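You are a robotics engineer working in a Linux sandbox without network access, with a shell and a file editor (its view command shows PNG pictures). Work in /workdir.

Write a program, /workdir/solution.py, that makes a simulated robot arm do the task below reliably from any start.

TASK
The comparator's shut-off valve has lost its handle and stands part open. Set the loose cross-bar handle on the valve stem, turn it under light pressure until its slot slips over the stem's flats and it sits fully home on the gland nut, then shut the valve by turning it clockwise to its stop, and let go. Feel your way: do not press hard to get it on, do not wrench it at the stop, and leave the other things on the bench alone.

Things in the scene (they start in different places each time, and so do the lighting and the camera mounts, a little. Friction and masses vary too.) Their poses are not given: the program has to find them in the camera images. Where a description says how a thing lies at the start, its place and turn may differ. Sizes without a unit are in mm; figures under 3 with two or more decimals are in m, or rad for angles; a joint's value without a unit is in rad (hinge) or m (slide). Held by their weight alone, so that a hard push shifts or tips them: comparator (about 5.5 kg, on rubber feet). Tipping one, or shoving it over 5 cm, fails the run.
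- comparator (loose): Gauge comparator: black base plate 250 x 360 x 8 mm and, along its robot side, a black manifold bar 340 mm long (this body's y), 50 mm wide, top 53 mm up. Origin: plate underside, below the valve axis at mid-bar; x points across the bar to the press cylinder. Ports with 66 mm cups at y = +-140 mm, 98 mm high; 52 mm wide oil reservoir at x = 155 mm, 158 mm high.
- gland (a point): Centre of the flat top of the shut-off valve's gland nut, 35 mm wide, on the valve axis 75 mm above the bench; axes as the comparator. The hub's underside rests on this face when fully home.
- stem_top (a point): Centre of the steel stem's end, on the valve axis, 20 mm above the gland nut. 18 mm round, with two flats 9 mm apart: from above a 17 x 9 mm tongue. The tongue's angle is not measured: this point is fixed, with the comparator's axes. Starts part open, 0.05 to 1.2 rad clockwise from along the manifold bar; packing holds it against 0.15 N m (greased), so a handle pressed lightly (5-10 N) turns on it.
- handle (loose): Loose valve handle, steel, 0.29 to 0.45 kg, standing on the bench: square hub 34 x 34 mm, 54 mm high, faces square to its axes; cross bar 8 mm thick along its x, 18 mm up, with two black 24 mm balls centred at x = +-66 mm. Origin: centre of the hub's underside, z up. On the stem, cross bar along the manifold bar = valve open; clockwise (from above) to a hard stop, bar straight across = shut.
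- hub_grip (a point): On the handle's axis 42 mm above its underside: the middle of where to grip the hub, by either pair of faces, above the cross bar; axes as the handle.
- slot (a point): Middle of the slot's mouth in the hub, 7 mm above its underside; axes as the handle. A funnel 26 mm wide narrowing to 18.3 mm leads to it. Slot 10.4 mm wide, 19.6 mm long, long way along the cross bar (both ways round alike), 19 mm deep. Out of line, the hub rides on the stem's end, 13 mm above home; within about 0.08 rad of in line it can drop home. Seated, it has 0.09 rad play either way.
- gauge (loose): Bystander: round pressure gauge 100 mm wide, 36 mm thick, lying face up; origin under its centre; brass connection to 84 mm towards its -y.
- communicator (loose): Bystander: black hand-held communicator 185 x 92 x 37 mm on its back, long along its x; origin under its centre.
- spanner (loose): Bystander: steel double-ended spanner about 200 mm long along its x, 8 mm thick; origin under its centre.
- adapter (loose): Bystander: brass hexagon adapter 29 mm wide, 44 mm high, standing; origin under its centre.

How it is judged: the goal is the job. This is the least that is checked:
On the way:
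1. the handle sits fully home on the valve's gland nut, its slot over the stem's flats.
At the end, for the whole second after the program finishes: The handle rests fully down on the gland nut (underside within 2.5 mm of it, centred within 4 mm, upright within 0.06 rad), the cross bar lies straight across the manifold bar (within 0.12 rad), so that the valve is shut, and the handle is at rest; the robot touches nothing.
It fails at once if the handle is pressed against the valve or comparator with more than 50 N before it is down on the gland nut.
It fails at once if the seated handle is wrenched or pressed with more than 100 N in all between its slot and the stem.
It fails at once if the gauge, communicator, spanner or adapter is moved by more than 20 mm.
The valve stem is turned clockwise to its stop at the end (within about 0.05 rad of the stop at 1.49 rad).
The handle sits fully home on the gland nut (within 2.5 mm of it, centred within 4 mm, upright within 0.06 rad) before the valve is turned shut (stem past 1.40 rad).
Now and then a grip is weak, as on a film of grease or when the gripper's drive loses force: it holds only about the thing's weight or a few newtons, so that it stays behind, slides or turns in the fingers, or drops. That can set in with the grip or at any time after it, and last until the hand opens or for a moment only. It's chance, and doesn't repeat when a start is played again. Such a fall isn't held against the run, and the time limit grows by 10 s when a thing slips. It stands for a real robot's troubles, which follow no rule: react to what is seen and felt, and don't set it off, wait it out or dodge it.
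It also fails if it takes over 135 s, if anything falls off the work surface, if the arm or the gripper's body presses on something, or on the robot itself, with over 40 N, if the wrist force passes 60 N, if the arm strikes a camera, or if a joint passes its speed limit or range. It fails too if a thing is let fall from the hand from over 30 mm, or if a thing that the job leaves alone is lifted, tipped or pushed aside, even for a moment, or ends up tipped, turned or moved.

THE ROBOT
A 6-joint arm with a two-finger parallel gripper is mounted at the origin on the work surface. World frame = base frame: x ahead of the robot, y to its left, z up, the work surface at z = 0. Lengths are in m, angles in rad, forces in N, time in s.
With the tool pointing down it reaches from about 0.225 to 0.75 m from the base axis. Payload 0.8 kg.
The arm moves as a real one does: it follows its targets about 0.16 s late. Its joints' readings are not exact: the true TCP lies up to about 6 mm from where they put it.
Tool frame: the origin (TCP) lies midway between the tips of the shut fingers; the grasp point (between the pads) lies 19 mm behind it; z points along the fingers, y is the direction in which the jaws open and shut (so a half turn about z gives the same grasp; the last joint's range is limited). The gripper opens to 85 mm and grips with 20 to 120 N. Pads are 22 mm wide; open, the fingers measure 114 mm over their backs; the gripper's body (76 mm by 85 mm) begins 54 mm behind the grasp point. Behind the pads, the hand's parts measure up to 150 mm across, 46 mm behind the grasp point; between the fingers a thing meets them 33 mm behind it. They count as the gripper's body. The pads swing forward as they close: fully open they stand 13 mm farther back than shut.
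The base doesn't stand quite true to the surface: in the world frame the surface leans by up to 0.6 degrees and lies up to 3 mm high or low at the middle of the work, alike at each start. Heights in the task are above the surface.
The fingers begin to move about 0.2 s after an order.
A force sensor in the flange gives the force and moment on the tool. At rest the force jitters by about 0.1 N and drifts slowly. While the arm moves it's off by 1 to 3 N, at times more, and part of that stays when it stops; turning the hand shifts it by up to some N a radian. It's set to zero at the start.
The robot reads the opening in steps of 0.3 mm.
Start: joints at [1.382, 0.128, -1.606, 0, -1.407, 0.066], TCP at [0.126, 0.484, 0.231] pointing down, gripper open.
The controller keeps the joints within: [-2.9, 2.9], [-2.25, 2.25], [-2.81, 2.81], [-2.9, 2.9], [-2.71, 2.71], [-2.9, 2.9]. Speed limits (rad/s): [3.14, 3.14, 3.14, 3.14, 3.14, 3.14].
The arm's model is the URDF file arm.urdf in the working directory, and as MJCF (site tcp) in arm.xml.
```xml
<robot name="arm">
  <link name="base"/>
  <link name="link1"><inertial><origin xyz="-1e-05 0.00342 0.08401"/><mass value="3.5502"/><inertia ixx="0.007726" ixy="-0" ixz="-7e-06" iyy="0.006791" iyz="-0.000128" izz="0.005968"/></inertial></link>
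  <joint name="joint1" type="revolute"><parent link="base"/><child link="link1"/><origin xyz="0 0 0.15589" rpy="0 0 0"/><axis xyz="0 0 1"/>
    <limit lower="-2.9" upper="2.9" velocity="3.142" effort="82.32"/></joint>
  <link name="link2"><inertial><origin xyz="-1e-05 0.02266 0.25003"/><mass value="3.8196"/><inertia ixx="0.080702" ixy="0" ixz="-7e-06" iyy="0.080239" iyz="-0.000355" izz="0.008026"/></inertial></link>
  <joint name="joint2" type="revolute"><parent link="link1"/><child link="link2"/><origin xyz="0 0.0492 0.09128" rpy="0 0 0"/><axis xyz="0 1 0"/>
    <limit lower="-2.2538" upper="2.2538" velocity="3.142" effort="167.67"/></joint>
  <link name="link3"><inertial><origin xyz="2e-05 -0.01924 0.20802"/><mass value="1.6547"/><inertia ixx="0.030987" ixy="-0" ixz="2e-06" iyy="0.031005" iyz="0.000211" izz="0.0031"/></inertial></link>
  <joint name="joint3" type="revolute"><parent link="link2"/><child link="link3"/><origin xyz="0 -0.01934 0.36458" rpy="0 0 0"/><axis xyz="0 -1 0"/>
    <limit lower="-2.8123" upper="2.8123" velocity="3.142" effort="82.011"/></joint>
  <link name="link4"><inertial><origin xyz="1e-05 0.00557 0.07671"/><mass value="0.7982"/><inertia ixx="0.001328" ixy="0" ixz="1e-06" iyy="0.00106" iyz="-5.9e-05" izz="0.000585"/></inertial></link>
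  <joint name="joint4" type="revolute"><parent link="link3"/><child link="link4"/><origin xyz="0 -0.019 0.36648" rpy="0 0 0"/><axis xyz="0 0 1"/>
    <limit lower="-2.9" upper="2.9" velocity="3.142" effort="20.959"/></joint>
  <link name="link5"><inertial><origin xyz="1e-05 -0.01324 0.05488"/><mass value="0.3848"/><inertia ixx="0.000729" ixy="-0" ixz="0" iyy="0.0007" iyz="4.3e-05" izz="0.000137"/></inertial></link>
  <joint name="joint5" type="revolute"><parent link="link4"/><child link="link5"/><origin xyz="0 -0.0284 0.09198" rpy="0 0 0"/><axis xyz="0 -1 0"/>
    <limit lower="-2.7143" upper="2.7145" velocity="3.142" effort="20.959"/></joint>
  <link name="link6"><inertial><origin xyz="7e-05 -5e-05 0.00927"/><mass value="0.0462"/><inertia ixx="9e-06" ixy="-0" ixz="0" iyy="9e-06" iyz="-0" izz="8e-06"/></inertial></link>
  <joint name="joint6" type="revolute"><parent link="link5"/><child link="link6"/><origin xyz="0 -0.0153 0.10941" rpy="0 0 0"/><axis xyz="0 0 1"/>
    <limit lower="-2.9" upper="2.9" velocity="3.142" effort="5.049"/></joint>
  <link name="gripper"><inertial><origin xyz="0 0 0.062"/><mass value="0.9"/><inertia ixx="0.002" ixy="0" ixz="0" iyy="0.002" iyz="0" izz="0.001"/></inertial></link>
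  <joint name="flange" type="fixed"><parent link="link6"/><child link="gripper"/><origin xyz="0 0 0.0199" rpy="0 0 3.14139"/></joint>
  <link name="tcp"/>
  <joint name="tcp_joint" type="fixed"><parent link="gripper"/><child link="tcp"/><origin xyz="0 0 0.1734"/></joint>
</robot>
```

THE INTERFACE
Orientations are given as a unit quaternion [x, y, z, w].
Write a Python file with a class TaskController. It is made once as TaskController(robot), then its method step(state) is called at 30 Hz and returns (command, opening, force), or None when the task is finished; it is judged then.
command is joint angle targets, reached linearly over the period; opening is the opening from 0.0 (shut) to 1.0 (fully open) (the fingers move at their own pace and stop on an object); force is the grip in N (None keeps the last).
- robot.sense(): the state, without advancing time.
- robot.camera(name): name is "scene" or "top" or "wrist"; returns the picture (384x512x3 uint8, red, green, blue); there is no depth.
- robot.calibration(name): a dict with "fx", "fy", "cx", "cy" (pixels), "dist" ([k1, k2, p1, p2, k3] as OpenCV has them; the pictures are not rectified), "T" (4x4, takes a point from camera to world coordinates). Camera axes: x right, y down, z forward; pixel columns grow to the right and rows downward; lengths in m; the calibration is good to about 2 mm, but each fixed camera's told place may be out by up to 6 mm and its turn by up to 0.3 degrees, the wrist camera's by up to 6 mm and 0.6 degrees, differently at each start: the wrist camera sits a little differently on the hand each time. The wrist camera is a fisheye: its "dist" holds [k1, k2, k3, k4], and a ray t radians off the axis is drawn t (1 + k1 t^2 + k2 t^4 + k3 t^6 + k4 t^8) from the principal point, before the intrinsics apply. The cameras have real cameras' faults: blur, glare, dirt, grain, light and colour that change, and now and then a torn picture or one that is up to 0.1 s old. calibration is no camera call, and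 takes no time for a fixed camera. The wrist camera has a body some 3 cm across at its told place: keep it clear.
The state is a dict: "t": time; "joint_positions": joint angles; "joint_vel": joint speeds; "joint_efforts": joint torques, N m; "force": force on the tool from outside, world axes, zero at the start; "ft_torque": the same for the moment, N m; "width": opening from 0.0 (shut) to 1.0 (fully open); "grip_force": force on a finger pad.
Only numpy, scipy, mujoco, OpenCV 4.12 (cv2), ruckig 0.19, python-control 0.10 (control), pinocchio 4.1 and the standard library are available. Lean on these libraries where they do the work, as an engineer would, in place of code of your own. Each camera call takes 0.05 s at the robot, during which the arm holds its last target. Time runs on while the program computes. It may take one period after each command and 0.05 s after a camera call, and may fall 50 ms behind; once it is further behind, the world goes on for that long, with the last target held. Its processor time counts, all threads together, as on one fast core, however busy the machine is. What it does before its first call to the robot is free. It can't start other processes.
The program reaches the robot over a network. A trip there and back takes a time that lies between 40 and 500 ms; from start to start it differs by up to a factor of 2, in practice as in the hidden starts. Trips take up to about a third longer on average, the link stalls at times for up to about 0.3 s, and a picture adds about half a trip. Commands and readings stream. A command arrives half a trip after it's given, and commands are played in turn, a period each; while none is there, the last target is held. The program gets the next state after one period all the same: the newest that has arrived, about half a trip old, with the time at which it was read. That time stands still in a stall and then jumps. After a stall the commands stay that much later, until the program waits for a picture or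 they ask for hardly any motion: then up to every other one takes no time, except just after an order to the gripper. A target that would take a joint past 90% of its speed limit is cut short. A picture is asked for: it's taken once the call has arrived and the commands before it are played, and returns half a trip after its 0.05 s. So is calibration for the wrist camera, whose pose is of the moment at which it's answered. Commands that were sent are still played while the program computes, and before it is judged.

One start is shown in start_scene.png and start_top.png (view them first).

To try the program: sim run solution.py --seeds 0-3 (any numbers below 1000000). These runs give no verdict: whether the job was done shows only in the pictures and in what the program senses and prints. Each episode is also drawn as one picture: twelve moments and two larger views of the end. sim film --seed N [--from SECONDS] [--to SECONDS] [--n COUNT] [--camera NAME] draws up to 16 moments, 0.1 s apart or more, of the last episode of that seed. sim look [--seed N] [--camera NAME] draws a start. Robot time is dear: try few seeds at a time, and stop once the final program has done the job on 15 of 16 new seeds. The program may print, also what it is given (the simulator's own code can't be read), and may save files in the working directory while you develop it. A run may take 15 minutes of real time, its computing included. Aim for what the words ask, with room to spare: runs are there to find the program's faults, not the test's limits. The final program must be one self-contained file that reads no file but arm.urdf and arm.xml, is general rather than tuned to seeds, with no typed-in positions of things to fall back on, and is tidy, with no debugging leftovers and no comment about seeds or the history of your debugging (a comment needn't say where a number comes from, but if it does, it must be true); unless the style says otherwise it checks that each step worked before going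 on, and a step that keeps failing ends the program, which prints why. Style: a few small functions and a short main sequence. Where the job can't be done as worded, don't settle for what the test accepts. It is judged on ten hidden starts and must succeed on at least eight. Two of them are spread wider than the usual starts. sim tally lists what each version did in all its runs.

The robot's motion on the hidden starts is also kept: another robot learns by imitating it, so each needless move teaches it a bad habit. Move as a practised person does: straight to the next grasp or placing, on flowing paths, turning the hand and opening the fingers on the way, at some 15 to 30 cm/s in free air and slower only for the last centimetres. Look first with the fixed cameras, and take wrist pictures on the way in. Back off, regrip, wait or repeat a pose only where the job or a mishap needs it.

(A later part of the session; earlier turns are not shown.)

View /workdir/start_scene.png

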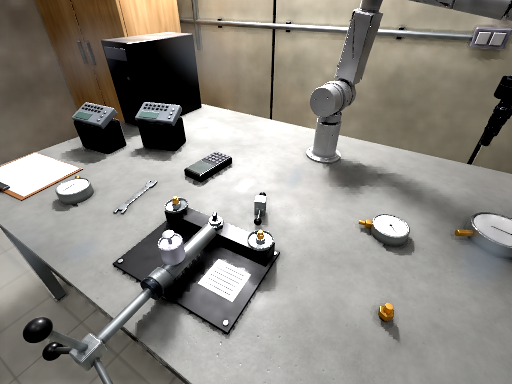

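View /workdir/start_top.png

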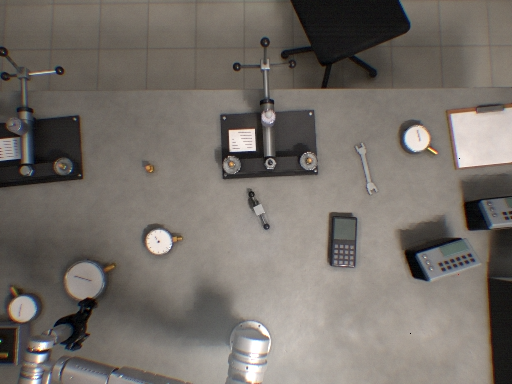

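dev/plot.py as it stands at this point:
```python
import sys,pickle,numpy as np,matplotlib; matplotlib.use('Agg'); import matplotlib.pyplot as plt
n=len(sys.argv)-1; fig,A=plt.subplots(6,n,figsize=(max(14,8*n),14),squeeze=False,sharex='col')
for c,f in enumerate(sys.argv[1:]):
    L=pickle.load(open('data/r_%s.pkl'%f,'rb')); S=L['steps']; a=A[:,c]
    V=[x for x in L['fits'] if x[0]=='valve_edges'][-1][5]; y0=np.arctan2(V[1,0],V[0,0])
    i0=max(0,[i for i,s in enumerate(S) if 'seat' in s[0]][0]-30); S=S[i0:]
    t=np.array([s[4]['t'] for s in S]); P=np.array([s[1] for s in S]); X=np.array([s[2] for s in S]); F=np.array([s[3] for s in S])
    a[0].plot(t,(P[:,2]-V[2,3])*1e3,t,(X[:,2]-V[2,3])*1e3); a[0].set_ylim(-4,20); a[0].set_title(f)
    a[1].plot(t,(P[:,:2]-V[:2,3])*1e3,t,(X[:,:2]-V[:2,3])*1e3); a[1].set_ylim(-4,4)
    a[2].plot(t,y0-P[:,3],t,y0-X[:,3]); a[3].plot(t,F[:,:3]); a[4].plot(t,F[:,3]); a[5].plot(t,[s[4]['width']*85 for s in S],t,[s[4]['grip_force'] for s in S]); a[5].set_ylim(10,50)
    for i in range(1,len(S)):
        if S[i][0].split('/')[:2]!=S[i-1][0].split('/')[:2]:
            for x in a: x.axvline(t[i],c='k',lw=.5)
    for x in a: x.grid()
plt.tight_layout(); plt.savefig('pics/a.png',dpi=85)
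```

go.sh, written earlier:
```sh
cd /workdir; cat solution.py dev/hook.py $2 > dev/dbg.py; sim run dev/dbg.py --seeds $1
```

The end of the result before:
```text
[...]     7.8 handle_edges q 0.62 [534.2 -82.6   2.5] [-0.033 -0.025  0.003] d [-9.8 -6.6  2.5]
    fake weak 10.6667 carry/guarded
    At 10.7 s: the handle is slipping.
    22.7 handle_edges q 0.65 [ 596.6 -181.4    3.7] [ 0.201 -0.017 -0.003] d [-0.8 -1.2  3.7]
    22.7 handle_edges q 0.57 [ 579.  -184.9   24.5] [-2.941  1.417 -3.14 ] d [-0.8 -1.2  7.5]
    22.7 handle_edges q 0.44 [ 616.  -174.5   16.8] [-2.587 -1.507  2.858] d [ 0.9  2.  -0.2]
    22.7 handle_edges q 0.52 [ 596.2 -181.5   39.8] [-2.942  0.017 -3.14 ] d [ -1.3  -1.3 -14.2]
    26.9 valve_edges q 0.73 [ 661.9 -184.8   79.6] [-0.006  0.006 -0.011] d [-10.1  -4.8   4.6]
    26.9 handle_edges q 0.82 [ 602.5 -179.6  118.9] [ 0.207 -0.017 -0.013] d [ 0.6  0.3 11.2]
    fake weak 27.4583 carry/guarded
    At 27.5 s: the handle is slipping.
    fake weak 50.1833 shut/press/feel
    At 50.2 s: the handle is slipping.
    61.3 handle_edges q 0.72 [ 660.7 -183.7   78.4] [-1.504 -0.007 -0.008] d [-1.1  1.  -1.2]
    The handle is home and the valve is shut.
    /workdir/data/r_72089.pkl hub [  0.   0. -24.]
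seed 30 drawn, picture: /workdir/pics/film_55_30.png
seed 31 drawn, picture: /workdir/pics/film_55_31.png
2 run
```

```bash
cd /workdir; python3 dev/plot.py 1136 72089
```

View /workdir/pics/a.png

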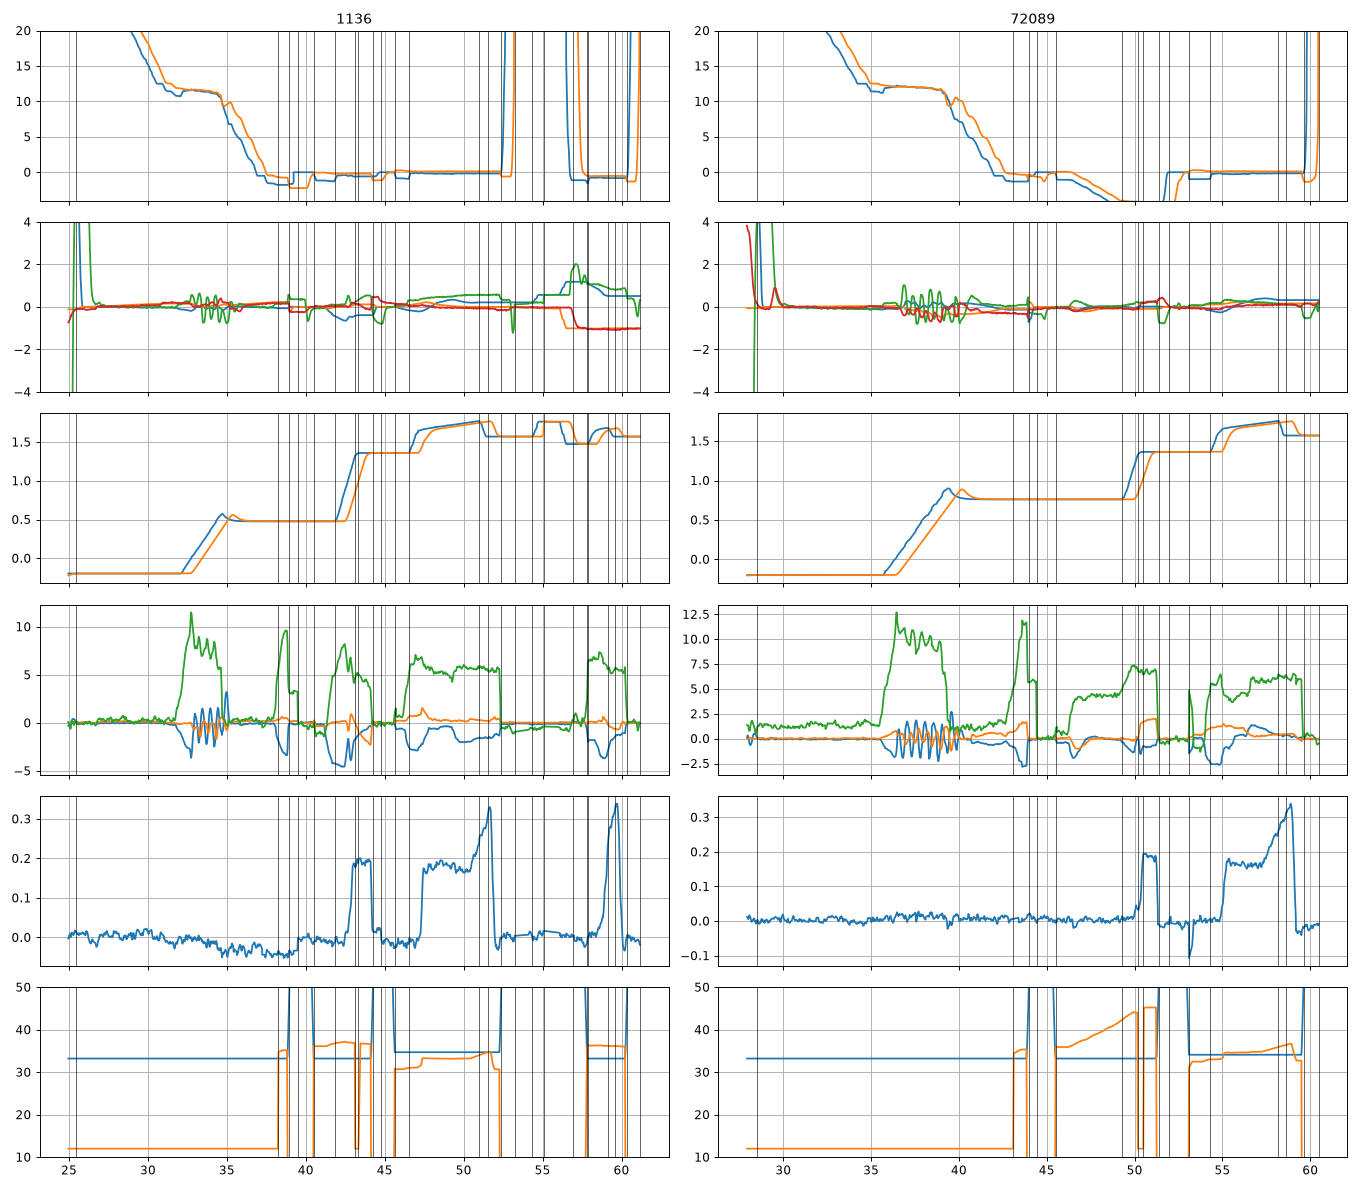

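```bash
cd /workdir && cat -n solution.py | sed -n 1,400p
```

```bash
cd /workdir && cat -n solution.py | sed -n 400,800p; cat dev/go.sh dev/inj2.py
```

```text
     1	"""Fit the loose cross-bar handle on the comparator's valve stem and shut the valve.
     2	
     3	Frames have z up. The hand's y is its jaw direction, the handle's y its cross bar and the
     4	valve's y the manifold bar, so all three share one yaw when the handle is held at "open".
     5	"""
     6	from collections import deque
     7	from itertools import product
     8	
     9	import cv2
    10	import mujoco
    11	import numpy as np
    12	from scipy.optimize import differential_evolution, least_squares
    13	from scipy.spatial.transform import Rotation
    14	
    15	cv2.setNumThreads(1)
    16	
    17	DT = 1 / 30
    18	GLAND_HEIGHT = 0.075
    19	RIDE = 0.013          # hub's height above home while it rides on the stem's end
    20	HOME = 0.003          # how far the felt home may lie from the seen one
    21	ACROSS = np.pi / 2    # handle's clockwise turn from open to shut
    22	GRIP = np.array([0, 0, -0.024])    # hub's underside in the hand: fingertips just over the cross bar
    23	GRIP_FORCE = 30
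    24	OPEN = 0.8            # finger opening that clears the hub and stays inside the balls
    25	GOOD_FIT = 0.42       # share of a model's edge points that must be seen
    26	SEARCH = (-0.2, 1.4)  # turns between which the flats are sought; the stem stays well short of shut
    27	TOUCH = 3.3           # upward force on the hub that counts as contact
    28	LEVER = 0.19          # from the force sensor to the slot
    29	UP = np.array([0, 0, 1.0, 0, 0])
    30	
    31	
    32	class Mishap(Exception):
    33	    """A step did not work, and may be tried again."""
    34	
    35	
    36	class Stuck(Exception):
    37	    """There is nothing left to try."""
    38	
    39	
    40	# ---------------------------------------------------------------- geometry
    41	
    42	def frame(position=(0, 0, 0), yaw=0.0, pitch=0.0):
    43	    T = np.eye(4)
    44	    T[:3, :3] = Rotation.from_euler("ZY", [yaw, pitch]).as_matrix()
    45	    T[:3, 3] = position
    46	    return T
    47	
    48	
    49	def apply(T, points):
    50	    return points @ T[:3, :3].T + T[:3, 3]
    51	
    52	
    53	def moved(T, delta):
    54	    """T shifted by delta[:3] and turned about its own origin by the rotation vector delta[3:]."""
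    55	    T = T.copy()
    56	    T[:3, 3] += delta[:3]
    57	    T[:3, :3] = Rotation.from_rotvec(delta[3:]).as_matrix() @ T[:3, :3]
    58	    return T
    59	
    60	
    61	def yaw_of(T, near=0.0, period=2 * np.pi):
    62	    yaw = np.arctan2(-T[0, 1], T[1, 1])
    63	    return near + (yaw - near + period / 2) % period - period / 2
    64	
    65	
    66	def upright(T):
    67	    return T[2, 2] > 0.7
    68	
    69	
    70	class Arm:
    71	    """Kinematics of the hand frame: at the TCP, x towards the wrist camera, z towards the flange."""
    72	
    73	    def __init__(self):
    74	        self.model = mujoco.MjModel.from_xml_path("arm.xml")
    75	        self.data = mujoco.MjData(self.model)
    76	
    77	    def forward(self, q):
    78	        self.data.qpos[:] = q
    79	        mujoco.mj_kinematics(self.model, self.data)
    80	        T = np.eye(4)
    81	        T[:3, :3] = self.data.site_xmat[0].reshape(3, 3) * [1, -1, -1]
    82	        T[:3, 3] = self.data.site_xpos[0]
    83	        return T
    84	
    85	    def inverse(self, goal, q):
    86	        jacobian = np.zeros((6, 6))
    87	        for _ in range(3):
    88	            T = self.forward(q)
    89	            mujoco.mj_comPos(self.model, self.data)
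    90	            mujoco.mj_jacSite(self.model, self.data, jacobian[:3], jacobian[3:], 0)
    91	            turn = Rotation.from_matrix(goal[:3, :3] @ T[:3, :3].T).as_rotvec()
    92	            q = q + np.linalg.solve(jacobian, np.r_[goal[:3, 3] - T[:3, 3], turn])
    93	        return q
    94	
    95	
    96	class View:
    97	    """A picture with the camera that took it."""
    98	
    99	    def __init__(self, image, calibration, T=None):
   100	        self.image = image
   101	        self.gray = image.astype(np.float32).mean(2)
   102	        self.cal = calibration
   103	        self.T = calibration["T"] if T is None else T
   104	
   105	    def project(self, points):
   106	        p, c = (points - self.T[:3, 3]) @ self.T[:3, :3], self.cal
   107	        r = np.hypot(p[..., 0], p[..., 1]) + 1e-9
   108	        fisheye = len(c["dist"]) == 4
   109	        t = np.arctan2(r, p[..., 2]) if fisheye else r / np.maximum(p[..., 2], 1e-3)
   110	        scale = t * (1 + c["dist"][0] * t**2 + c["dist"][1] * t**4) / r
   111	        return p[..., :2] * scale[..., None] * [c["fx"], c["fy"]] + [c["cx"], c["cy"]]
   112	
   113	
   114	def blur(image, sigma):
   115	    return cv2.GaussianBlur(image, (0, 0), sigma)
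   116	
   117	
   118	def sample(image, pixels):
   119	    return cv2.remap(image, pixels.astype(np.float32), None, cv2.INTER_LINEAR,
   120	                     borderMode=cv2.BORDER_REPLICATE)
   121	
   122	
   123	# ---------------------------------------------------------------- rough search on a plan of the bench
   124	
   125	CELL = 0.004
   126	GRID = np.stack(np.meshgrid(np.arange(0.1, 1.05, CELL), np.arange(-0.7, 0.7, CELL), indexing="ij"), -1)
   127	IN_REACH = abs(np.linalg.norm(GRID, axis=-1) - 0.5) < 0.28
   128	
   129	
   130	def plan(view, height):
   131	    """Log brightness of the plane at this height, seen from straight above."""
   132	    points = np.dstack([GRID, np.full(GRID.shape[:2], height)])
   133	    return sample(np.log(blur(view.gray, 0.7) + 12), view.project(points))
   134	
   135	
   136	def shifted(image, offset):
   137	    warp = np.array([[1, 0, offset[1] / CELL], [0, 1, offset[0] / CELL]])
   138	    return cv2.warpAffine(image, warp, image.shape[::-1], borderMode=cv2.BORDER_REPLICATE)
   139	
   140	
   141	def outside_box(cells, valve, centre=(0.087, 0), half=(0.125, 0.18)):
   142	    """Signed distance from a rectangle on the comparator, by default its base plate."""
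   143	    d = abs((cells - valve[:2, 3]) @ valve[:2, :2] - centre) - half
   144	    return np.maximum(d[..., 0], d[..., 1])
   145	
   146	
   147	def best_place(score_at, yaws, height):
   148	    """The peak of the maps score_at(yaw) within reach, as (score, frame)."""
   149	    scores = np.array([score_at(yaw) * IN_REACH for yaw in yaws])
   150	    k, i, j = np.unravel_index(scores.argmax(), scores.shape)
   151	    return scores[k, i, j], frame([*GRID[i, j], height], yaws[k])
   152	
   153	
   154	def find_valve(views):
   155	    """Match the outlines of the black base plate and its white label. Returns (score, frame)."""
   156	    image = 0
   157	    for view in views:
   158	        p = plan(view, 0.008)
   159	        p -= blur(p, 25)
   160	        image += np.clip(p / p[IN_REACH].std(), -2, 2) / len(views)
   161	    patch = (np.moveaxis(np.indices((151, 151)), 0, -1) - 75) * CELL
   162	
   163	    def score_at(yaw):
   164	        valve = frame(yaw=yaw)
   165	        plate, label = outside_box(patch, valve), outside_box(patch, valve, (0.106, 0.1), (0.043, 0.05))
   166	        kernel = np.sign(plate) * (abs(plate) < 0.016) * (patch @ valve[:2, 0] > 0.04)    # the manifold hides the rest
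   167	        kernel -= np.sign(label) * (abs(label) < 0.012)
   168	        return cv2.filter2D(image, -1, (kernel / abs(kernel).sum()).astype(np.float32))
   169	
   170	    return best_place(score_at, np.arange(-1.0, 1.01, 0.04), GLAND_HEIGHT)
   171	
   172	
   173	def spots_and_clutter(view, valve, region):
   174	    """Plans of round dark spots of a ball's size and of all that is not bare bench."""
   175	    p = plan(view, 0.018)
   176	    sight_line = GRID + (view.T[:2, 3] - GRID) * 0.04 / view.T[2, 3]
   177	    hidden = np.minimum(outside_box(GRID, valve), outside_box(sight_line, valve)) < 0.006
   178	    p = blur(np.where(hidden, np.median(p[region & ~hidden]), p), 1.2)    # paint the comparator out
   179	    ring = np.sort([shifted(p, 0.022 * frame(yaw=k * np.pi / 6)[:2, 0]) for k in range(12)], 0)
   180	    dark = np.maximum(ring[1:3].mean(0) - p, 0) * ~hidden
   181	    dark = np.minimum(dark / (np.percentile(dark[IN_REACH], 99.9) + 1e-6), 1.5)
   182	    bench = cv2.medianBlur((40 * p).astype(np.uint8), 71) / np.float32(40)
   183	    return blur(cv2.dilate(dark, np.ones((3, 3))), 1), blur(np.minimum(abs(p - bench) / 0.5, 1), 2.5)
   184	
   185	
   186	def find_handle(views, valve, region):
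   187	    """Look for two dark spots 132 mm apart with bare bench to either side. Returns (score, frame)."""
   188	    spots, clutter = zip(*(spots_and_clutter(view, valve, region) for view in views))
   189	    spots, clutter = (np.mean(spots, 0) + np.max(spots, 0)) / 2, np.min(clutter, 0)
   190	
   191	    def score_at(yaw):
   192	        side, ball = (frame(yaw=yaw)[:2, :2] * [0.04, 0.066]).T
   193	        flanks = np.mean([shifted(clutter, a * side + b * ball) for a in (1, -1) for b in (0.8, -0.8)], 0)
   194	        return (np.sqrt(shifted(spots, ball) * shifted(spots, -ball)) - flanks) * region
   195	
   196	    return best_place(score_at, np.arange(0, np.pi, 0.06), 0.0)
   197	
   198	
   199	# ---------------------------------------------------------------- edge models, in mm
   200	# A model gives the edges seen from `eye` as rows of: point, tangent, side that is brighter (or 0).
   201	
   202	def line(a, b, brighter=(0, 0, 0), n=8):
   203	    along = np.subtract(b, a) / np.linalg.norm(np.subtract(b, a))
   204	    return np.hstack([np.linspace(a, b, 2 * n + 1)[1::2], np.tile(np.r_[along, brighter], (n, 1))])
   205	
   206	
   207	def circle(centre, radius, n, axis=(0, 0, 1), dark=False):
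   208	    u, v = np.linalg.svd([axis])[2][1:]
   209	    a = np.linspace(0, 2 * np.pi, n, endpoint=False)[:, None]
   210	    out = np.cos(a) * u + np.sin(a) * v
   211	    return np.hstack([centre + radius * out, np.cos(a) * v - np.sin(a) * u, dark * out])
   212	
   213	
   214	def pad_edges(eye):
   215	    """Outline of the fully open finger pads, in the hand frame."""
   216	    edges = []
   217	    for s in (1, -1):
   218	        edges += [line((8.6, s * 44, 14), (8.6, s * 50, 14), (1, 0, 0)),
   219	                  line((6.6, s * 42.7, 14), (-9.4, s * 42.7, 14), (0, -s, 0)),
   220	                  line((-11.4, s * 42.7, 16), (-11.4, s * 42.7, 36), (0, -s, 0)),
   221	                  line((8.6, s * 51, 15), (8.6, s * 51, 22), (0, s, 0), 4)]
   222	    return np.vstack(edges)
   223	
   224	
   225	def valve_edges(eye):
   226	    """Gland nut, valve body, ports, label and base plate, about the centre of the nut's top."""
   227	    hexagon = [(23.1 * np.sin(a), 23.1 * np.cos(a), -11.8) for a in np.arange(7) * np.pi / 3]
   228	    edges = [line(a, b, n=6) for a, b in zip(hexagon, hexagon[1:])]
   229	    edges += [circle((0, 0, 0), 17.3, 24),
   230	              line((63.6, 50, -67), (63.6, 151, -67), (1, 0, 0), 12),
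   231	              line((63.6, 50, -67), (85, 50, -67), (0, 1, 0), 5),
   232	              line((63.6, 151, -67), (85, 151, -67), (0, -1, 0), 5)]
   233	    for s in (1, -1):
   234	        edges += [circle((0, s * 140, -4.4), 31.9, 36), circle((0, s * 140, 23), 6, 12),
   235	                  line((45, s * 180, -67), (90, s * 180, -67), (0, s, 0)),
   236	                  line((-38.3, s * 10, -67), (-38.3, s * 120, -67), (-1, 0, 0), 10)]
   237	    return np.vstack(edges)
   238	
   239	
   240	def hub_edges(eye):
   241	    """The hub's visible edges, six points each, about the centre of its underside."""
   242	    middle, half, edges = np.array([0, 0, 27.0]), np.diag([17, 17, 27.0]), []
   243	    for k in range(3):
   244	        for a, b in product((half[k - 1], -half[k - 1]), (half[k - 2], -half[k - 2])):
   245	            if any((eye - middle - face) @ face > 0 for face in (a, b)):
   246	                edges.append(line(middle + a + b - half[k], middle + a + b + half[k], n=6))
   247	    return np.vstack(edges)
   248	
   249	
   250	def handle_edges(eye):
   251	    """Hub, balls and cross bar."""
   252	    edges = [hub_edges(eye)]
   253	    for s in (1, -1):
   254	        ball = np.array([0, s * 66, 18])
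   255	        side = np.cross([0, 1, 0], eye - ball)
   256	        side *= 4 / np.linalg.norm(side)
   257	        edges.append(circle(ball, 12, 32, eye - ball, dark=True))
   258	        edges += [line(ball * [1, 0.5, 1] + d, ball * [1, 0.8, 1] + d, n=3) for d in (side, -side)]
   259	    return np.vstack(edges)
   260	
   261	
   262	# ---------------------------------------------------------------- fitting a model to a wrist picture
   263	
   264	def outline(view, model, T):
   265	    """Model points in m, their pixels, the edge normals there and the expected sign of contrast."""
   266	    edges = model(1000 * apply(np.linalg.inv(T), view.T[:3, 3])) / 1000
   267	    points = edges[:, :3]
   268	    pixels, ahead, brighter = (view.project(apply(T, points + d)) for d in (0, edges[:, 3:6], edges[:, 6:]))
   269	    normals = (ahead - pixels) @ [[0, 1], [-1, 0]]
   270	    normals /= np.linalg.norm(normals, axis=1, keepdims=True) + 1e-9
   271	    return points, pixels, normals, np.sign(((brighter - pixels) * normals).sum(1))
   272	
   273	
   274	def contrast(image, pixels, across, sign):
   275	    step = sample(image, pixels + across) - sample(image, pixels - across)
   276	    return np.where(sign == 0, abs(step), sign * step)
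   277	
   278	
   279	def search_pose(view, model, T, span):
   280	    """Global search over x, y, z and yaw, each within +-span of T."""
   281	    points, _, normals, sign = outline(view, model, T)
   282	    image, points = blur(view.gray, 2), points @ T[:3, :3].T
   283	
   284	    def cost(d):
   285	        turns = Rotation.from_rotvec(-d[3][:, None] * [0, 0, 1]).as_matrix()
   286	        pixels = view.project(points @ turns + (T[:3, 3] + d[:3].T)[:, None])
   287	        return -np.tanh(contrast(image, pixels, 2.5 * normals, sign) / 25).mean(1)
   288	
   289	    d = differential_evolution(cost, [(-s, s) for s in span], popsize=25, maxiter=35, tol=0, seed=0,
   290	                               polish=False, vectorized=True, updating="deferred").x
   291	    return moved(T, np.r_[d[:3], 0, 0, d[3]])
   292	
   293	
   294	def fit(view, model, guess, span, tilt=0.01):
   295	    """The model's pose near a guess, and the share of its edge points that lie on picture edges."""
   296	    start = search_pose(view, model, guess, span)
   297	    image, delta = blur(view.gray, 0.7), np.zeros(6)
   298	    for reach in (4, 2.5, 1.5):
   299	        points, pixels, normals, sign = outline(view, model, moved(start, delta))
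   300	        offsets = np.arange(-reach, reach + 0.01, 0.125)
   301	        strength = contrast(image, pixels + offsets[:, None, None] * normals, 0.8 * normals, sign)
   302	        offset = offsets[strength.argmax(0)]
   303	        weight = np.clip((strength.max(0) - 2) / 8, 0, 1) * (abs(offset) < reach)
   304	        found = pixels + offset[:, None] * normals
   305	
   306	        def residuals(d):
   307	            miss = ((view.project(apply(moved(start, d), points)) - found) * normals).sum(1)
   308	            return np.r_[weight * miss, np.repeat(d[3:5] / tilt / 5, 25)]
   309	
   310	        delta = least_squares(residuals, delta, loss="cauchy", f_scale=0.6, max_nfev=8,
   311	                              x_scale=[0.001] * 3 + [0.01] * 3).x
   312	    return moved(start, delta), np.mean((weight > 0.3) & (abs(offset) < 1))
   313	
   314	
   315	def upper_face_contrast(view, handle):
   316	    """How clearly all four edges of the hub's uppermost face show."""
   317	    points, pixels, normals, sign = outline(view, hub_edges, handle)
   318	    offsets = np.linspace(-1, 1, 5)[:, None, None]
   319	    strength = contrast(blur(view.gray, 0.7), pixels + offsets * normals, normals, sign).max(0)
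   320	    upper = np.argsort(apply(handle, points)[:, 2].reshape(-1, 6).mean(1))[-4:]
   321	    return np.log1p(np.median(strength.reshape(-1, 6)[upper], 1)).mean()
   322	
   323	
   324	def fit_dropped(view, rough):
   325	    """The pose of a handle that stands, lies on either side or is upside down near `rough`, or None."""
   326	    stances = [(0, 0.018), (np.pi / 2, 0.017), (-np.pi / 2, 0.017), (np.pi, 0.036)]    # pitch, height of the bar
   327	    guesses = [rough @ frame((0, 0, bar), pitch=pitch) @ frame((0, 0, -0.018)) for pitch, bar in stances]
   328	    fits = [fit(view, handle_edges, guess, [0.02, 0.02, 0.008, 0.25], 0.1) for guess in guesses]
   329	    handle, quality = max(fits, key=lambda f: upper_face_contrast(view, f[0]) + 5 * f[1])
   330	    return handle if quality > GOOD_FIT + 0.05 else None
   331	
   332	
   333	# ---------------------------------------------------------------- senses and motions
   334	
   335	class Body:
   336	    """The robot's senses and motions. Motions are generators that yield once per control period.
   337	
   338	    `pose` (x, y, z, yaw, pitch) is the target for the point `hub` of the hand frame: normally
   339	    where the underside of the handle is, or will be once it is held.
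   340	    """
   341	
   342	    def __init__(self, robot):
   343	        self.arm = Arm()
   344	        self.robot = robot
   345	        self.state = robot.sense()
   346	        self.q = self.state["joint_positions"]
   347	        self.hub = GRIP
   348	        self.pose = self.actual()
   349	        self.velocity = np.zeros(5)
   350	        self.sway = 0.0           # added to the next command only, along the hand's x
   351	        self.opening = 1.0
   352	        self.readings = deque(maxlen=10)
   353	        self.zero = np.zeros(4)
   354	        self.last_known = None    # where the handle was last seen or held
   355	
   356	    def take(self, state):
   357	        self.state = state
   358	        (mx, my, mz), fz = state["ft_torque"], state["force"][2]
   359	        self.readings.append([-my / LEVER, mx / LEVER, fz, mz])    # moments drift less than side forces
   360	        if self.holding():
   361	            self.last_known = self.actual()
   362	
   363	    def command(self):
   364	        hand = frame(self.pose[:3], *self.pose[3:]) @ frame([self.sway, 0, 0] - self.hub)
   365	        self.q, self.sway = self.arm.inverse(hand, self.q), 0.0
   366	        return self.q, self.opening, GRIP_FORCE
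   367	
   368	    def hand(self):
   369	        return self.arm.forward(self.state["joint_positions"])
   370	
   371	    def actual(self):
   372	        hand, q = self.hand(), self.state["joint_positions"]
   373	        return np.r_[apply(hand, self.hub), yaw_of(hand, q[0] - q[5]), 0]
   374	
   375	    def set_hub(self, hub):
   376	        """Change the steered point without moving the hand."""
   377	        self.pose[:3] = apply(frame(self.pose[:3], *self.pose[3:]), hub - self.hub)
   378	        self.hub = hub
   379	
   380	    def holding(self):
   381	        return self.opening == 0 and 0.031 < self.state["width"] * 0.085 < 0.046
   382	
   383	    def firm(self):
   384	        return self.holding() and self.state["grip_force"] > 0.7 * GRIP_FORCE
   385	
   386	    def tare(self):
   387	        self.zero = np.mean(self.readings, 0)
   388	
   389	    def load(self):
   390	        """Force x, y, z on the hub and moment about z, since the last tare."""
   391	        return np.mean(list(self.readings)[-3:], 0) - self.zero
   392	
   393	    def wrist_view(self):
   394	        image = self.robot.camera("wrist")
   395	        self.state = self.robot.sense()
   396	        return View(image, self.lens, self.hand() @ self.mount)
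   397	
   398	    def see(self, name, model, guess, span, tilt=0.01, view=None):
   399	        """Fit a model in a wrist picture, taking another if the fit is poor."""
   400	        for _ in range(3):
```

```text
   400	        for _ in range(3):
   401	            T, quality = fit(view or self.wrist_view(), model, guess, span, tilt)
   402	            if quality > GOOD_FIT:
   403	                return T
   404	            view = None
   405	        raise Mishap(f"cannot make out the {name}")
   406	
   407	    def calibrate_wrist(self):
   408	        """Correct the told camera mount by where the finger pads appear."""
   409	        self.lens = self.robot.calibration("wrist")
   410	        hand = self.hand()
   411	        self.mount = np.linalg.inv(hand) @ self.lens["T"]
   412	        pads = self.see("finger pads", pad_edges, hand, [0.011, 0.01, 0.01, 0.015], 0.003)
   413	        self.mount = np.linalg.inv(pads) @ self.lens["T"]
   414	
   415	    def measure_hold(self, view):
   416	        """Find where the hub sits in the fingers; it may have slid down."""
   417	        if not self.holding():
   418	            raise Mishap("the handle has dropped")
   419	        guess = self.hand() @ frame(GRIP - [0, 0, 0.012])
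   420	        held = self.see("held handle", handle_edges, guess, [0.008, 0.003, 0.016, 0.03], 0.1, view)
   421	        self.set_hub(apply(np.linalg.inv(self.hand()), held[:3, 3]))
   422	
   423	    def wait(self, seconds):
   424	        yield from np.arange(0, seconds, DT)
   425	
   426	    def glide(self, *waypoints, speed=0.25, settle=0.0):
   427	        """Minimum-jerk legs, each begun before the last is over so that corners are rounded."""
   428	        start = self.pose.copy()
   429	        legs = np.diff([start, *waypoints], axis=0)
   430	        length, turn = np.linalg.norm(legs[:, :3], axis=1), abs(legs[:, 3:]).sum(1)
   431	        spans = 0.35 + np.maximum(1.15 * length / speed, turn / 1.2)
   432	        begins = np.r_[0, np.cumsum(spans[:-1] - 0.55 * np.minimum(spans[:-1], spans[1:]))]
   433	        for t in np.arange(DT, begins[-1] + spans[-1] + settle + DT, DT):
   434	            u = np.clip((t - begins) / spans, 0, 1)
   435	            self.pose = start + (u**3 * (10 - 15 * u + 6 * u**2)) @ legs
   436	            yield
   437	
   438	    def halt(self):
   439	        """Brake smoothly; while the handle is still in the fingers, wait for the arm to stop."""
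   440	        for _ in self.wait(0.3):
   441	            self.pose += 0.7 * self.velocity * DT
   442	            yield
   443	        for _ in self.wait(1.0):
   444	            if not self.holding() or np.linalg.norm((self.actual() - self.pose)[:3]) < 0.002:
   445	                return
   446	            yield
   447	
   448	    def feel(self, sink, turn=0.0):
   449	        """One period by touch: give way sideways, bear down and turn clockwise at `turn` rad/s.
   450	
   451	        The target lies at most `sink` below the measured height. The arm is a spring of about
   452	        10 N/mm, so this bounds the force however late the readings come.
   453	        """
   454	        load, error = self.load(), self.actual() - self.pose
   455	        touching = np.linalg.norm(load[:3]) > TOUCH
   456	        self.pose[:2] += np.clip(0.0003 * load[:2] + 1.5 * touching * error[:2], -0.003, 0.003) * DT
   457	        self.pose[2] += np.clip(error[2] - sink, -0.007 * DT, 0.006 * DT * (load[2] > TOUCH))
   458	        self.pose[3] += np.clip(-turn, self.velocity[3] - 0.12, self.velocity[3] + 0.12) * DT
   459	        yield
   460	
   461	    def press(self, turn=0.0):
   462	        """One period of light pressure, about 8 N."""
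   463	        yield from self.feel(0.0007 - 0.00007 * self.load()[2], turn)
   464	
   465	    def sink_to(self, surface, turn=0.0):
   466	        """One period of descent by touch, easing off near the height where contact is expected."""
   467	        most = 0.0011 if self.load()[2] > 2 * TOUCH else 0.003
   468	        yield from self.feel(np.clip(self.actual()[2] - surface + 0.0005, 0.0011, most), turn)
   469	
   470	    def touch_down(self):
   471	        """Lower the held handle by touch until something bears it."""
   472	        for _ in self.guarded(self.wait(10), self.holding):
   473	            if self.load()[2] > TOUCH:
   474	                return
   475	            yield from self.feel(0.0025)
   476	        raise Mishap("found nothing to set the handle on")
   477	
   478	    def guarded(self, motion, holds):
   479	        for value in motion:
   480	            if not holds():
   481	                raise Mishap("the handle is slipping")
   482	            yield value
   483	
   484	    def close(self):
   485	        self.opening = 0.0
   486	        for _ in self.wait(2.5):
   487	            yield
   488	            if self.firm():
   489	                return
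   490	        raise Mishap("no firm grip on the hub")
   491	
   492	    def release(self):
   493	        self.opening = OPEN
   494	        for _ in self.wait(2.5):
   495	            if not 0.3 < self.state["width"] < 0.55:
   496	                return
   497	            yield
   498	        raise Mishap("the fingers do not open")
   499	
   500	
   501	# ---------------------------------------------------------------- the job
   502	
   503	class TaskController(Body):
   504	    def __init__(self, robot):
   505	        super().__init__(robot)
   506	        self.start_pose = self.pose.copy()
   507	        self.valve = self.picked_at = None
   508	        self.job = self.run()
   509	
   510	    def step(self, state):
   511	        self.take(state)
   512	        pose, hub = self.pose.copy(), self.hub
   513	        try:
   514	            next(self.job)
   515	        except StopIteration:
   516	            return None
   517	        except (Mishap, Stuck) as why:
   518	            print(f"Giving up: {why}.")
   519	            return None
   520	        self.velocity = (self.pose - pose) / DT if self.hub is hub else np.zeros(5)
   521	        return self.command()
   522	
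   523	    def at_valve(self, x=0.0, z=0.0, turn=SEARCH[0]):
   524	        """The pose at this offset from the gland nut, turned clockwise from open."""
   525	        return np.r_[apply(self.valve, np.array([x, 0, z])), yaw_of(self.valve) - turn, 0]
   526	
   527	    def turned(self, pose=None):
   528	        """The clockwise turn from open of this pose, or of the target."""
   529	        return yaw_of(self.valve) - (self.pose if pose is None else pose)[3]
   530	
   531	    def height(self):
   532	        """The hub's measured height above the gland nut."""
   533	        return self.actual()[2] - self.valve[2, 3]
   534	
   535	    def over_stem(self, position, within=0.008):
   536	        return np.linalg.norm(position[:2] - self.valve[:2, 3]) < within
   537	
   538	    def in_slot(self):
   539	        return self.over_stem(self.pose) and self.height() < RIDE - 0.004
   540	
   541	    def survey(self):
   542	        """Find the valve and the handle roughly with the fixed cameras."""
   543	        clear_of_hand = IN_REACH & (np.linalg.norm(GRID - self.pose[:2], axis=-1) > 0.2)
   544	        for _ in range(3):
   545	            views = [View(self.robot.camera(name), self.robot.calibration(name)) for name in ("top", "scene")]
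   546	            plate_score, self.valve = find_valve(views)
   547	            handle_score, handle = find_handle(views, self.valve, clear_of_hand)
   548	            if plate_score > 0.3 and handle_score > 0.6:
   549	                return handle
   550	        raise Stuck("cannot find the comparator and the handle")
   551	
   552	    def grasp_pose(self, handle):
   553	        """Jaws along the cross bar, whichever way round suits the turn that is to come."""
   554	        turn = ACROSS / 2 if self.over_stem(handle[:3, 3]) else np.clip(self.turned(), -0.4, 0.4)
   555	        return np.r_[handle[:3, 3], yaw_of(handle, yaw_of(self.valve) - turn, np.pi), 0]
   556	
   557	    def approach(self, handle):
   558	        """Move over the roughly known handle and measure its pose."""
   559	        self.opening = OPEN
   560	        self.last_known = self.grasp_pose(handle)
   561	        yield from self.glide(self.last_known + 0.085 * UP, settle=0.2)
   562	        return self.see("handle", handle_edges, handle, [0.03, 0.03, 0.012, 0.2], 0.03)
   563	
   564	    def grasp(self, handle):
   565	        self.picked_at = self.grasp_pose(handle)
   566	        over = self.picked_at + min(0.035, self.pose[2] - self.picked_at[2]) * UP
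   567	        yield from self.glide(over, self.picked_at, speed=0.18)
   568	        self.tare()
   569	        yield from self.close()
   570	
   571	    def carry(self):
   572	        """Bring the hub just over the stem, measuring both in one picture on the way."""
   573	        short = self.at_valve(-0.07, 0.045)
   574	        yield from self.guarded(self.glide(self.pose + 0.06 * UP, short, settle=0.3), self.firm)
   575	        view = self.wrist_view()
   576	        self.valve = self.see("valve", valve_edges, self.valve, [0.028, 0.028, 0.012, 0.08], view=view)
   577	        self.measure_hold(view)
   578	        if self.hub[2] < GRIP[2] - 0.008:
   579	            raise Mishap("the handle has slid in the fingers")
   580	        self.tare()
   581	        path = self.at_valve(z=0.035), self.at_valve(z=RIDE + 0.002)
   582	        yield from self.guarded(self.glide(*path, speed=0.18), self.firm)
   583	
   584	    def seat(self):
   585	        """Turn the handle on the stem's end under light pressure until it drops, and follow it home."""
   586	        direction, in_line, home, blocked = 1, self.turned(), HOME, 0.0
   587	        for t in self.guarded(self.wait(20), self.holding):
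   588	            height, push = self.height(), self.load()[2]
   589	            if height > home + 0.005 and push > TOUCH:
   590	                if not SEARCH[0] < self.turned() < SEARCH[1]:
   591	                    direction = 1 if self.turned() < 0 else -1
   592	                self.sway = 0.0015 * (1 + t / 20) * np.sin(4 * np.pi * t)    # frees a hub that rides on one shoulder
   593	                yield from self.press(0.3 * direction)
   594	                # A drop is felt late, and begins about 0.1 rad before slot and flats are in line.
   595	                in_line = np.clip(self.turned(self.actual()) + 0.1 * direction, *SEARCH)
   596	                home = max(HOME, height - RIDE + HOME)
   597	                continue
   598	            blocked = blocked + DT if push > 1.5 * TOUCH else 0.0
   599	            if blocked and height < home:
   600	                return
   601	            if blocked > 1.0:
   602	                break
   603	            surface = self.valve[2, 3] + RIDE * (height > RIDE - 0.002)
   604	            yield from self.sink_to(surface, np.clip(3 * (in_line - self.turned()), -0.3, 0.3))
   605	        raise Mishap("the handle has not gone home")
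   606	
   607	    def shut(self):
   608	        """Turn until the stop is felt, then ease back to straight across so that nothing springs."""
   609	        running = self.load()[3]
   610	        for _ in self.guarded(self.wait(8), self.firm):
   611	            beyond, torque = self.turned(self.actual()) - ACROSS, self.load()[3]
   612	            if beyond < 0:
   613	                running = torque
   614	            elif beyond > 0.08 and torque > running + 0.08:    # the slot's play and give are taken up
   615	                yield from self.glide(np.r_[self.pose[:3], yaw_of(self.valve) - ACROSS, 0])
   616	                return
   617	            if abs(torque) > 0.6 or beyond > 0.2:
   618	                break
   619	            yield from self.press(np.clip(3.5 * (ACROSS + 0.11 - self.turned()), 0.03, 0.7))
   620	        raise Mishap("the valve's stop is not where it should be")
   621	
   622	    def check(self):
   623	        """Lift the hand clear and see that the handle is home and straight across."""
   624	        yield from self.glide(self.pose + 0.06 * UP, settle=0.2)
   625	        goal = self.valve @ frame(yaw=-ACROSS)
   626	        error = np.linalg.inv(goal) @ self.see("fitted handle", handle_edges, goal, [0.006, 0.006, 0.015, 0.2])
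   627	        if abs(error[2, 3]) > 0.004 or abs(yaw_of(error)) > 0.09:
   628	            raise Mishap("the handle is not home and straight across")
   629	
   630	    # ---- after a mishap
   631	
   632	    def set_down(self):
   633	        """Bring a badly held handle to the nearest place where it can be let go."""
   634	        near_stem = self.over_stem(self.pose, 0.035)
   635	        if near_stem and not self.firm():
   636	            centred = np.r_[self.valve[:2, 3], self.pose[2:]]
   637	            yield from self.guarded(self.glide(centred, speed=0.1), self.holding)
   638	            yield from self.seat()    # let go on the stem's end, it would topple
   639	            return
   640	        if near_stem:
   641	            yield from self.glide(self.pose + 0.025 * UP)
   642	        places = self.picked_at, self.at_valve(-0.075, -GLAND_HEIGHT)
   643	        place = min(places, key=lambda p: np.hypot(*(p - self.pose)[:2]) + self.over_stem(p))
   644	        height = self.pose[2] - place[2]
   645	        path = place + height * UP, place + min(height, 0.022) * UP
   646	        yield from self.guarded(self.glide(*path, speed=0.1), self.holding)
   647	        yield from self.touch_down()
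   648	
   649	    def search_bench(self, position):
   650	        """Look for the handle from high over this position, or over the nearest open bench."""
   651	        ahead = self.valve[:2, 0]
   652	        position = position[:2] - max(0, (position[:2] - self.valve[:2, 3]) @ ahead + 0.1) * ahead
   653	        risen = np.r_[self.pose[:2], max(self.pose[2], 0.14), self.pose[3:]]
   654	        yield from self.glide(risen, np.r_[position - 0.07 * ahead, 0.17, yaw_of(self.valve), 0], settle=0.2)
   655	        view = self.wrist_view()
   656	        above_fingers = View(view.image[:250], view.cal, view.T)
   657	        nearby = np.linalg.norm(GRID - position, axis=-1) < 0.16
   658	        return fit_dropped(view, find_handle([above_fingers], self.valve, nearby)[1])
   659	
   660	    def find_again(self):
   661	        """Look where the handle was left, then on the bench around, then with the fixed cameras."""
   662	        self.set_hub(GRIP)
   663	        x, y, z, yaw, _ = self.last_known
   664	        support = self.valve[2, 3] + (RIDE / 2 if self.over_stem(self.last_known) else -GLAND_HEIGHT)
   665	        if z < support + 0.045:
   666	            yield from self.glide(np.r_[x, y, max(self.pose[2], support + 0.06), yaw, 0], settle=0.2)
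   667	            handle = fit_dropped(self.wrist_view(), frame((x, y, support), yaw))
   668	            if handle is not None:
   669	                return handle
   670	        handle = yield from self.search_bench(self.last_known)
   671	        if handle is None:
   672	            yield from self.glide(self.start_pose)
   673	            handle = yield from self.search_bench(self.survey()[:3, 3])
   674	        if handle is None:
   675	            raise Stuck("cannot find the handle")
   676	        return (yield from self.approach(handle)) if upright(handle) else handle
   677	
   678	    def roll_over(self, handle):
   679	        """Grip the fallen hub from above and pitch the hand until, let go, it rocks a quarter turn."""
   680	        bearing = np.arctan2(handle[1, 3], handle[0, 3])
   681	        yaw = yaw_of(handle @ frame(yaw=np.pi * (handle[2, 0] > 0)), bearing)    # camera towards the hub's top
   682	        middle = apply(handle, np.array([0, 0, 0.027]))
   683	        lying = np.r_[middle, np.clip(yaw, bearing - 2.7, bearing + 2.7), 0]
   684	        place = self.at_valve(-0.135, 0.036 - GLAND_HEIGHT, np.copysign(ACROSS, bearing - yaw))
   685	        place[4] = -1.2
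   686	        self.set_hub(np.array([-0.017 if handle[2, 2] < -0.7 else -0.009, 0, 0.006]))    # pads beside the bar
   687	        yield from self.glide(lying + 0.09 * UP, lying)
   688	        yield from self.close()
   689	        path = lying + 0.06 * UP, place + 0.04 * UP, place
   690	        yield from self.guarded(self.glide(*path, settle=0.8), self.holding)
   691	        self.tare()
   692	        yield from self.touch_down()
   693	        yield from self.release()
   694	        back = self.pose + np.r_[0.07 * frame((0, 0, 0), *place[3:])[:3, 2], 0, 0]
   695	        yield from self.glide(back, back + 0.03 * UP)
   696	
   697	    def recover(self):
   698	        """Free the hand safely and return the pose of the handle, upright."""
   699	        yield from self.halt()
   700	        if self.holding() and not self.in_slot():
   701	            yield from self.set_down()
   702	        yield from self.release()
   703	        if self.in_slot():
   704	            self.set_hub(GRIP)
   705	            return frame(self.valve[:3, 3], yaw_of(self.valve) - min(self.turned(), ACROSS))
   706	        for _ in range(4):
   707	            handle = yield from self.find_again()
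   708	            if upright(handle):
   709	                return handle
   710	            yield from self.roll_over(handle)
   711	        raise Stuck("the handle will not stand")
   712	
   713	    # ---- main sequence
   714	
   715	    def run(self):
   716	        self.calibrate_wrist()
   717	        locate = self.approach(self.survey())
   718	        for _ in range(8):
   719	            try:
   720	                handle = yield from locate
   721	                yield from self.grasp(handle)
   722	                if not self.over_stem(self.pose):
   723	                    yield from self.carry()
   724	                yield from self.seat()
   725	                yield from self.shut()
   726	                yield from self.release()
   727	                yield from self.check()
   728	                print("The handle is home and the valve is shut.")
   729	                return
   730	            except Mishap as why:
   731	                print(f"At {self.state['t']:.1f} s: {why}.")
   732	                locate = self.recover()
   733	        raise Stuck("too many mishaps")
cd /workdir; cat solution.py dev/hook.py $2 > dev/dbg.py; sim run dev/dbg.py --seeds $1
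_T2=TaskController
class TaskController(_T2):
    weak=False; used=0; n=0
    def step(s,st):
        tag=_LOG['steps'][-1][0] if _LOG['steps'] else ''
        if s.valve is not None:
            first=s.used==0 and 'carry' in tag and s.pose[2]>.09
            second=s.used==1 and not s.weak and 'carry' in tag and s.over_stem(s.pose,.02)
            third=s.used==2 and not s.weak and 'shut' in tag and s.turned()>1.3
            if first or second or third: s.weak=True; s.used+=1; print('fake weak',st['t'],tag)
        if s.opening>0: s.weak=False
        if s.weak: st=dict(st,grip_force=12.)
        return _T2.step(s,st)
```

```bash
cd /workdir && python3 - <<'E'
s=open('solution.py').read()
old="""            return frame(self.valve[:3, 3], yaw_of(self.valve) - min(self.turned(), ACROSS))
"""
new="""            sprung_back = frame(self.valve[:3, 3], self.pose[3] + 0.1)
            return self.see("seated handle", handle_edges, sprung_back, [0.004, 0.004, 0.01, 0.25])
"""
assert old in s
s=s.replace(old,new)
open('solution.py','w').write(s)
E
bash dev/go.sh 30-31 dev/inj2.py 2>&1 | tail -40; cat dev/plot.py; ls -t data | head -3
```

```text
    19.8 handle_edges q 0.66 [544.4 -38.    2.7] [ 0.282 -0.018  0.007] d [-1.  -0.   2.7]
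    19.8 handle_edges q 0.50 [526.8 -43.1  19.7] [0.295 1.504 0.011] d [-1.4 -0.1  2.7]
    19.8 handle_edges q 0.61 [561.2 -33.   18.9] [ 0.324 -1.465 -0.039] d [-1.5  0.1  1.9]
    19.8 handle_edges q 0.52 [544.2 -38.   38.9] [-2.857 -0.007  3.141] d [ -1.2  -0.  -15.1]
    23.7 valve_edges q 0.73 [617.5 -36.5  79.8] [0.047 0.004 0.006] d [-2.5 -4.5  4.8]
    23.7 handle_edges q 0.81 [550.1 -37.2 119.9] [ 0.277 -0.01   0.008] d [ 0.1  0.4 12.3]
    fake weak 24.3583 carry/guarded
    At 24.4 s: the handle is slipping.
    39.7 handle_edges q 0.57 [616.8 -35.9  78.9] [-0.443 -0.001  0.005] d [-0.7  0.5 -0.9]
    fake weak 43.6833 shut/press/feel
    At 43.7 s: the handle is slipping.
    45.4 handle_edges q 0.81 [618.1 -36.1  79.3] [-1.222  0.004  0.011] d [ 0.6  0.4 -0.5]
    52.4 handle_edges q 0.73 [618.5 -36.9  79.1] [-1.525  0.007  0.   ] d [ 1.  -0.5 -0.7]
    The handle is home and the valve is shut.
    /workdir/data/r_1136.pkl hub [  0.   0. -24.]
seed 31: ran (59.87 s, 1.24 s of it while the program computed)
  peaks (forces smoothed over 0.04 s; joint_speed as a share of its limit): {'wrist_N': 12.37, 'joint_speed': 0.29}
  printed:
    1.1 pad_edges q 0.96 [131.6 486.4 232.1] [1.306e+00 1.000e-03 0.000e+00] d [5.6 2.5 1.1]
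    7.8 handle_edges q 0.62 [534.1 -82.6   2. ] [-0.025 -0.025 -0.018] d [-9.9 -6.6  2. ]
    fake weak 10.8583 carry/guarded
    At 10.9 s: the handle is slipping.
    23.1 handle_edges q 0.70 [ 597.2 -181.     4.3] [ 0.207 -0.014 -0.003] d [-0.1 -0.9  4.3]
    23.1 handle_edges q 0.55 [ 579.4 -184.7   22.7] [-2.947  1.547  3.131] d [-0.2 -1.1  5.7]
    23.1 handle_edges q 0.58 [ 614.5 -177.4   21.2] [ 0.213 -1.507 -0.007] d [-0.4 -0.9  4.2]
    23.1 handle_edges q 0.62 [ 596.4 -181.    40.4] [-2.935  0.032 -3.139] d [ -0.8  -1.  -13.6]
    27.2 valve_edges q 0.73 [ 662.  -184.8   79.6] [-0.007  0.006 -0.011] d [-10.   -4.8   4.6]
    27.2 handle_edges q 0.85 [ 602.7 -179.6  118.4] [ 0.207 -0.016 -0.013] d [ 0.8  0.3 10.7]
    fake weak 27.6917 carry/guarded
    At 27.7 s: the handle is slipping.
    45.2 handle_edges q 0.59 [ 661.  -184.8   78.2] [-0.733 -0.008 -0.016] d [-1.   0.1 -1.3]
    fake weak 48.6917 shut/press/feel
    At 48.7 s: the handle is slipping.
    50.7 handle_edges q 0.69 [ 661.6 -184.1   79.4] [-1.281 -0.003 -0.002] d [-0.5  0.7 -0.1]
    58.2 handle_edges q 0.69 [ 661.5 -183.7   78.6] [-1.578 -0.007 -0.011] d [-0.6  1.1 -0.9]
    The handle is home and the valve is shut.
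    /workdir/data/r_72089.pkl hub [  0.   0. -24.]
seed 30 drawn, picture: /workdir/pics/film_57_30.png
seed 31 drawn, picture: /workdir/pics/film_57_31.png
2 run
import sys,pickle,numpy as np,matplotlib; matplotlib.use('Agg'); import matplotlib.pyplot as plt
n=len(sys.argv)-1; fig,A=plt.subplots(6,n,figsize=(max(14,8*n),14),squeeze=False,sharex='col')
for c,f in enumerate(sys.argv[1:]):
    L=pickle.load(open('data/r_%s.pkl'%f,'rb')); S=L['steps']; a=A[:,c]
    V=[x for x in L['fits'] if x[0]=='valve_edges'][-1][5]; y0=np.arctan2(V[1,0],V[0,0])
    i0=max(0,[i for i,s in enumerate(S) if 'seat' in s[0]][0]-30); S=S[i0:]
    t=np.array([s[4]['t'] for s in S]); P=np.array([s[1] for s in S]); X=np.array([s[2] for s in S]); F=np.array([s[3] for s in S])
    a[0].plot(t,(P[:,2]-V[2,3])*1e3,t,(X[:,2]-V[2,3])*1e3); a[0].set_ylim(-4,20); a[0].set_title(f)
    a[1].plot(t,(P[:,:2]-V[:2,3])*1e3,t,(X[:,:2]-V[:2,3])*1e3); a[1].set_ylim(-4,4)
    a[2].plot(t,y0-P[:,3],t,y0-X[:,3]); a[3].plot(t,F[:,:3]); a[4].plot(t,F[:,3]); a[5].plot(t,[s[4]['width']*85 for s in S],t,[s[4]['grip_force'] for s in S]); a[5].set_ylim(10,50)
    for i in range(1,len(S)):
        if S[i][0].split('/')[:2]!=S[i-1][0].split('/')[:2]:
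            for x in a: x.axvline(t[i],c='k',lw=.5)
    for x in a: x.grid()
plt.tight_layout(); plt.savefig('pics/a.png',dpi=85)
r_72089.pkl
r_1136.pkl
r_85183.pkl
```

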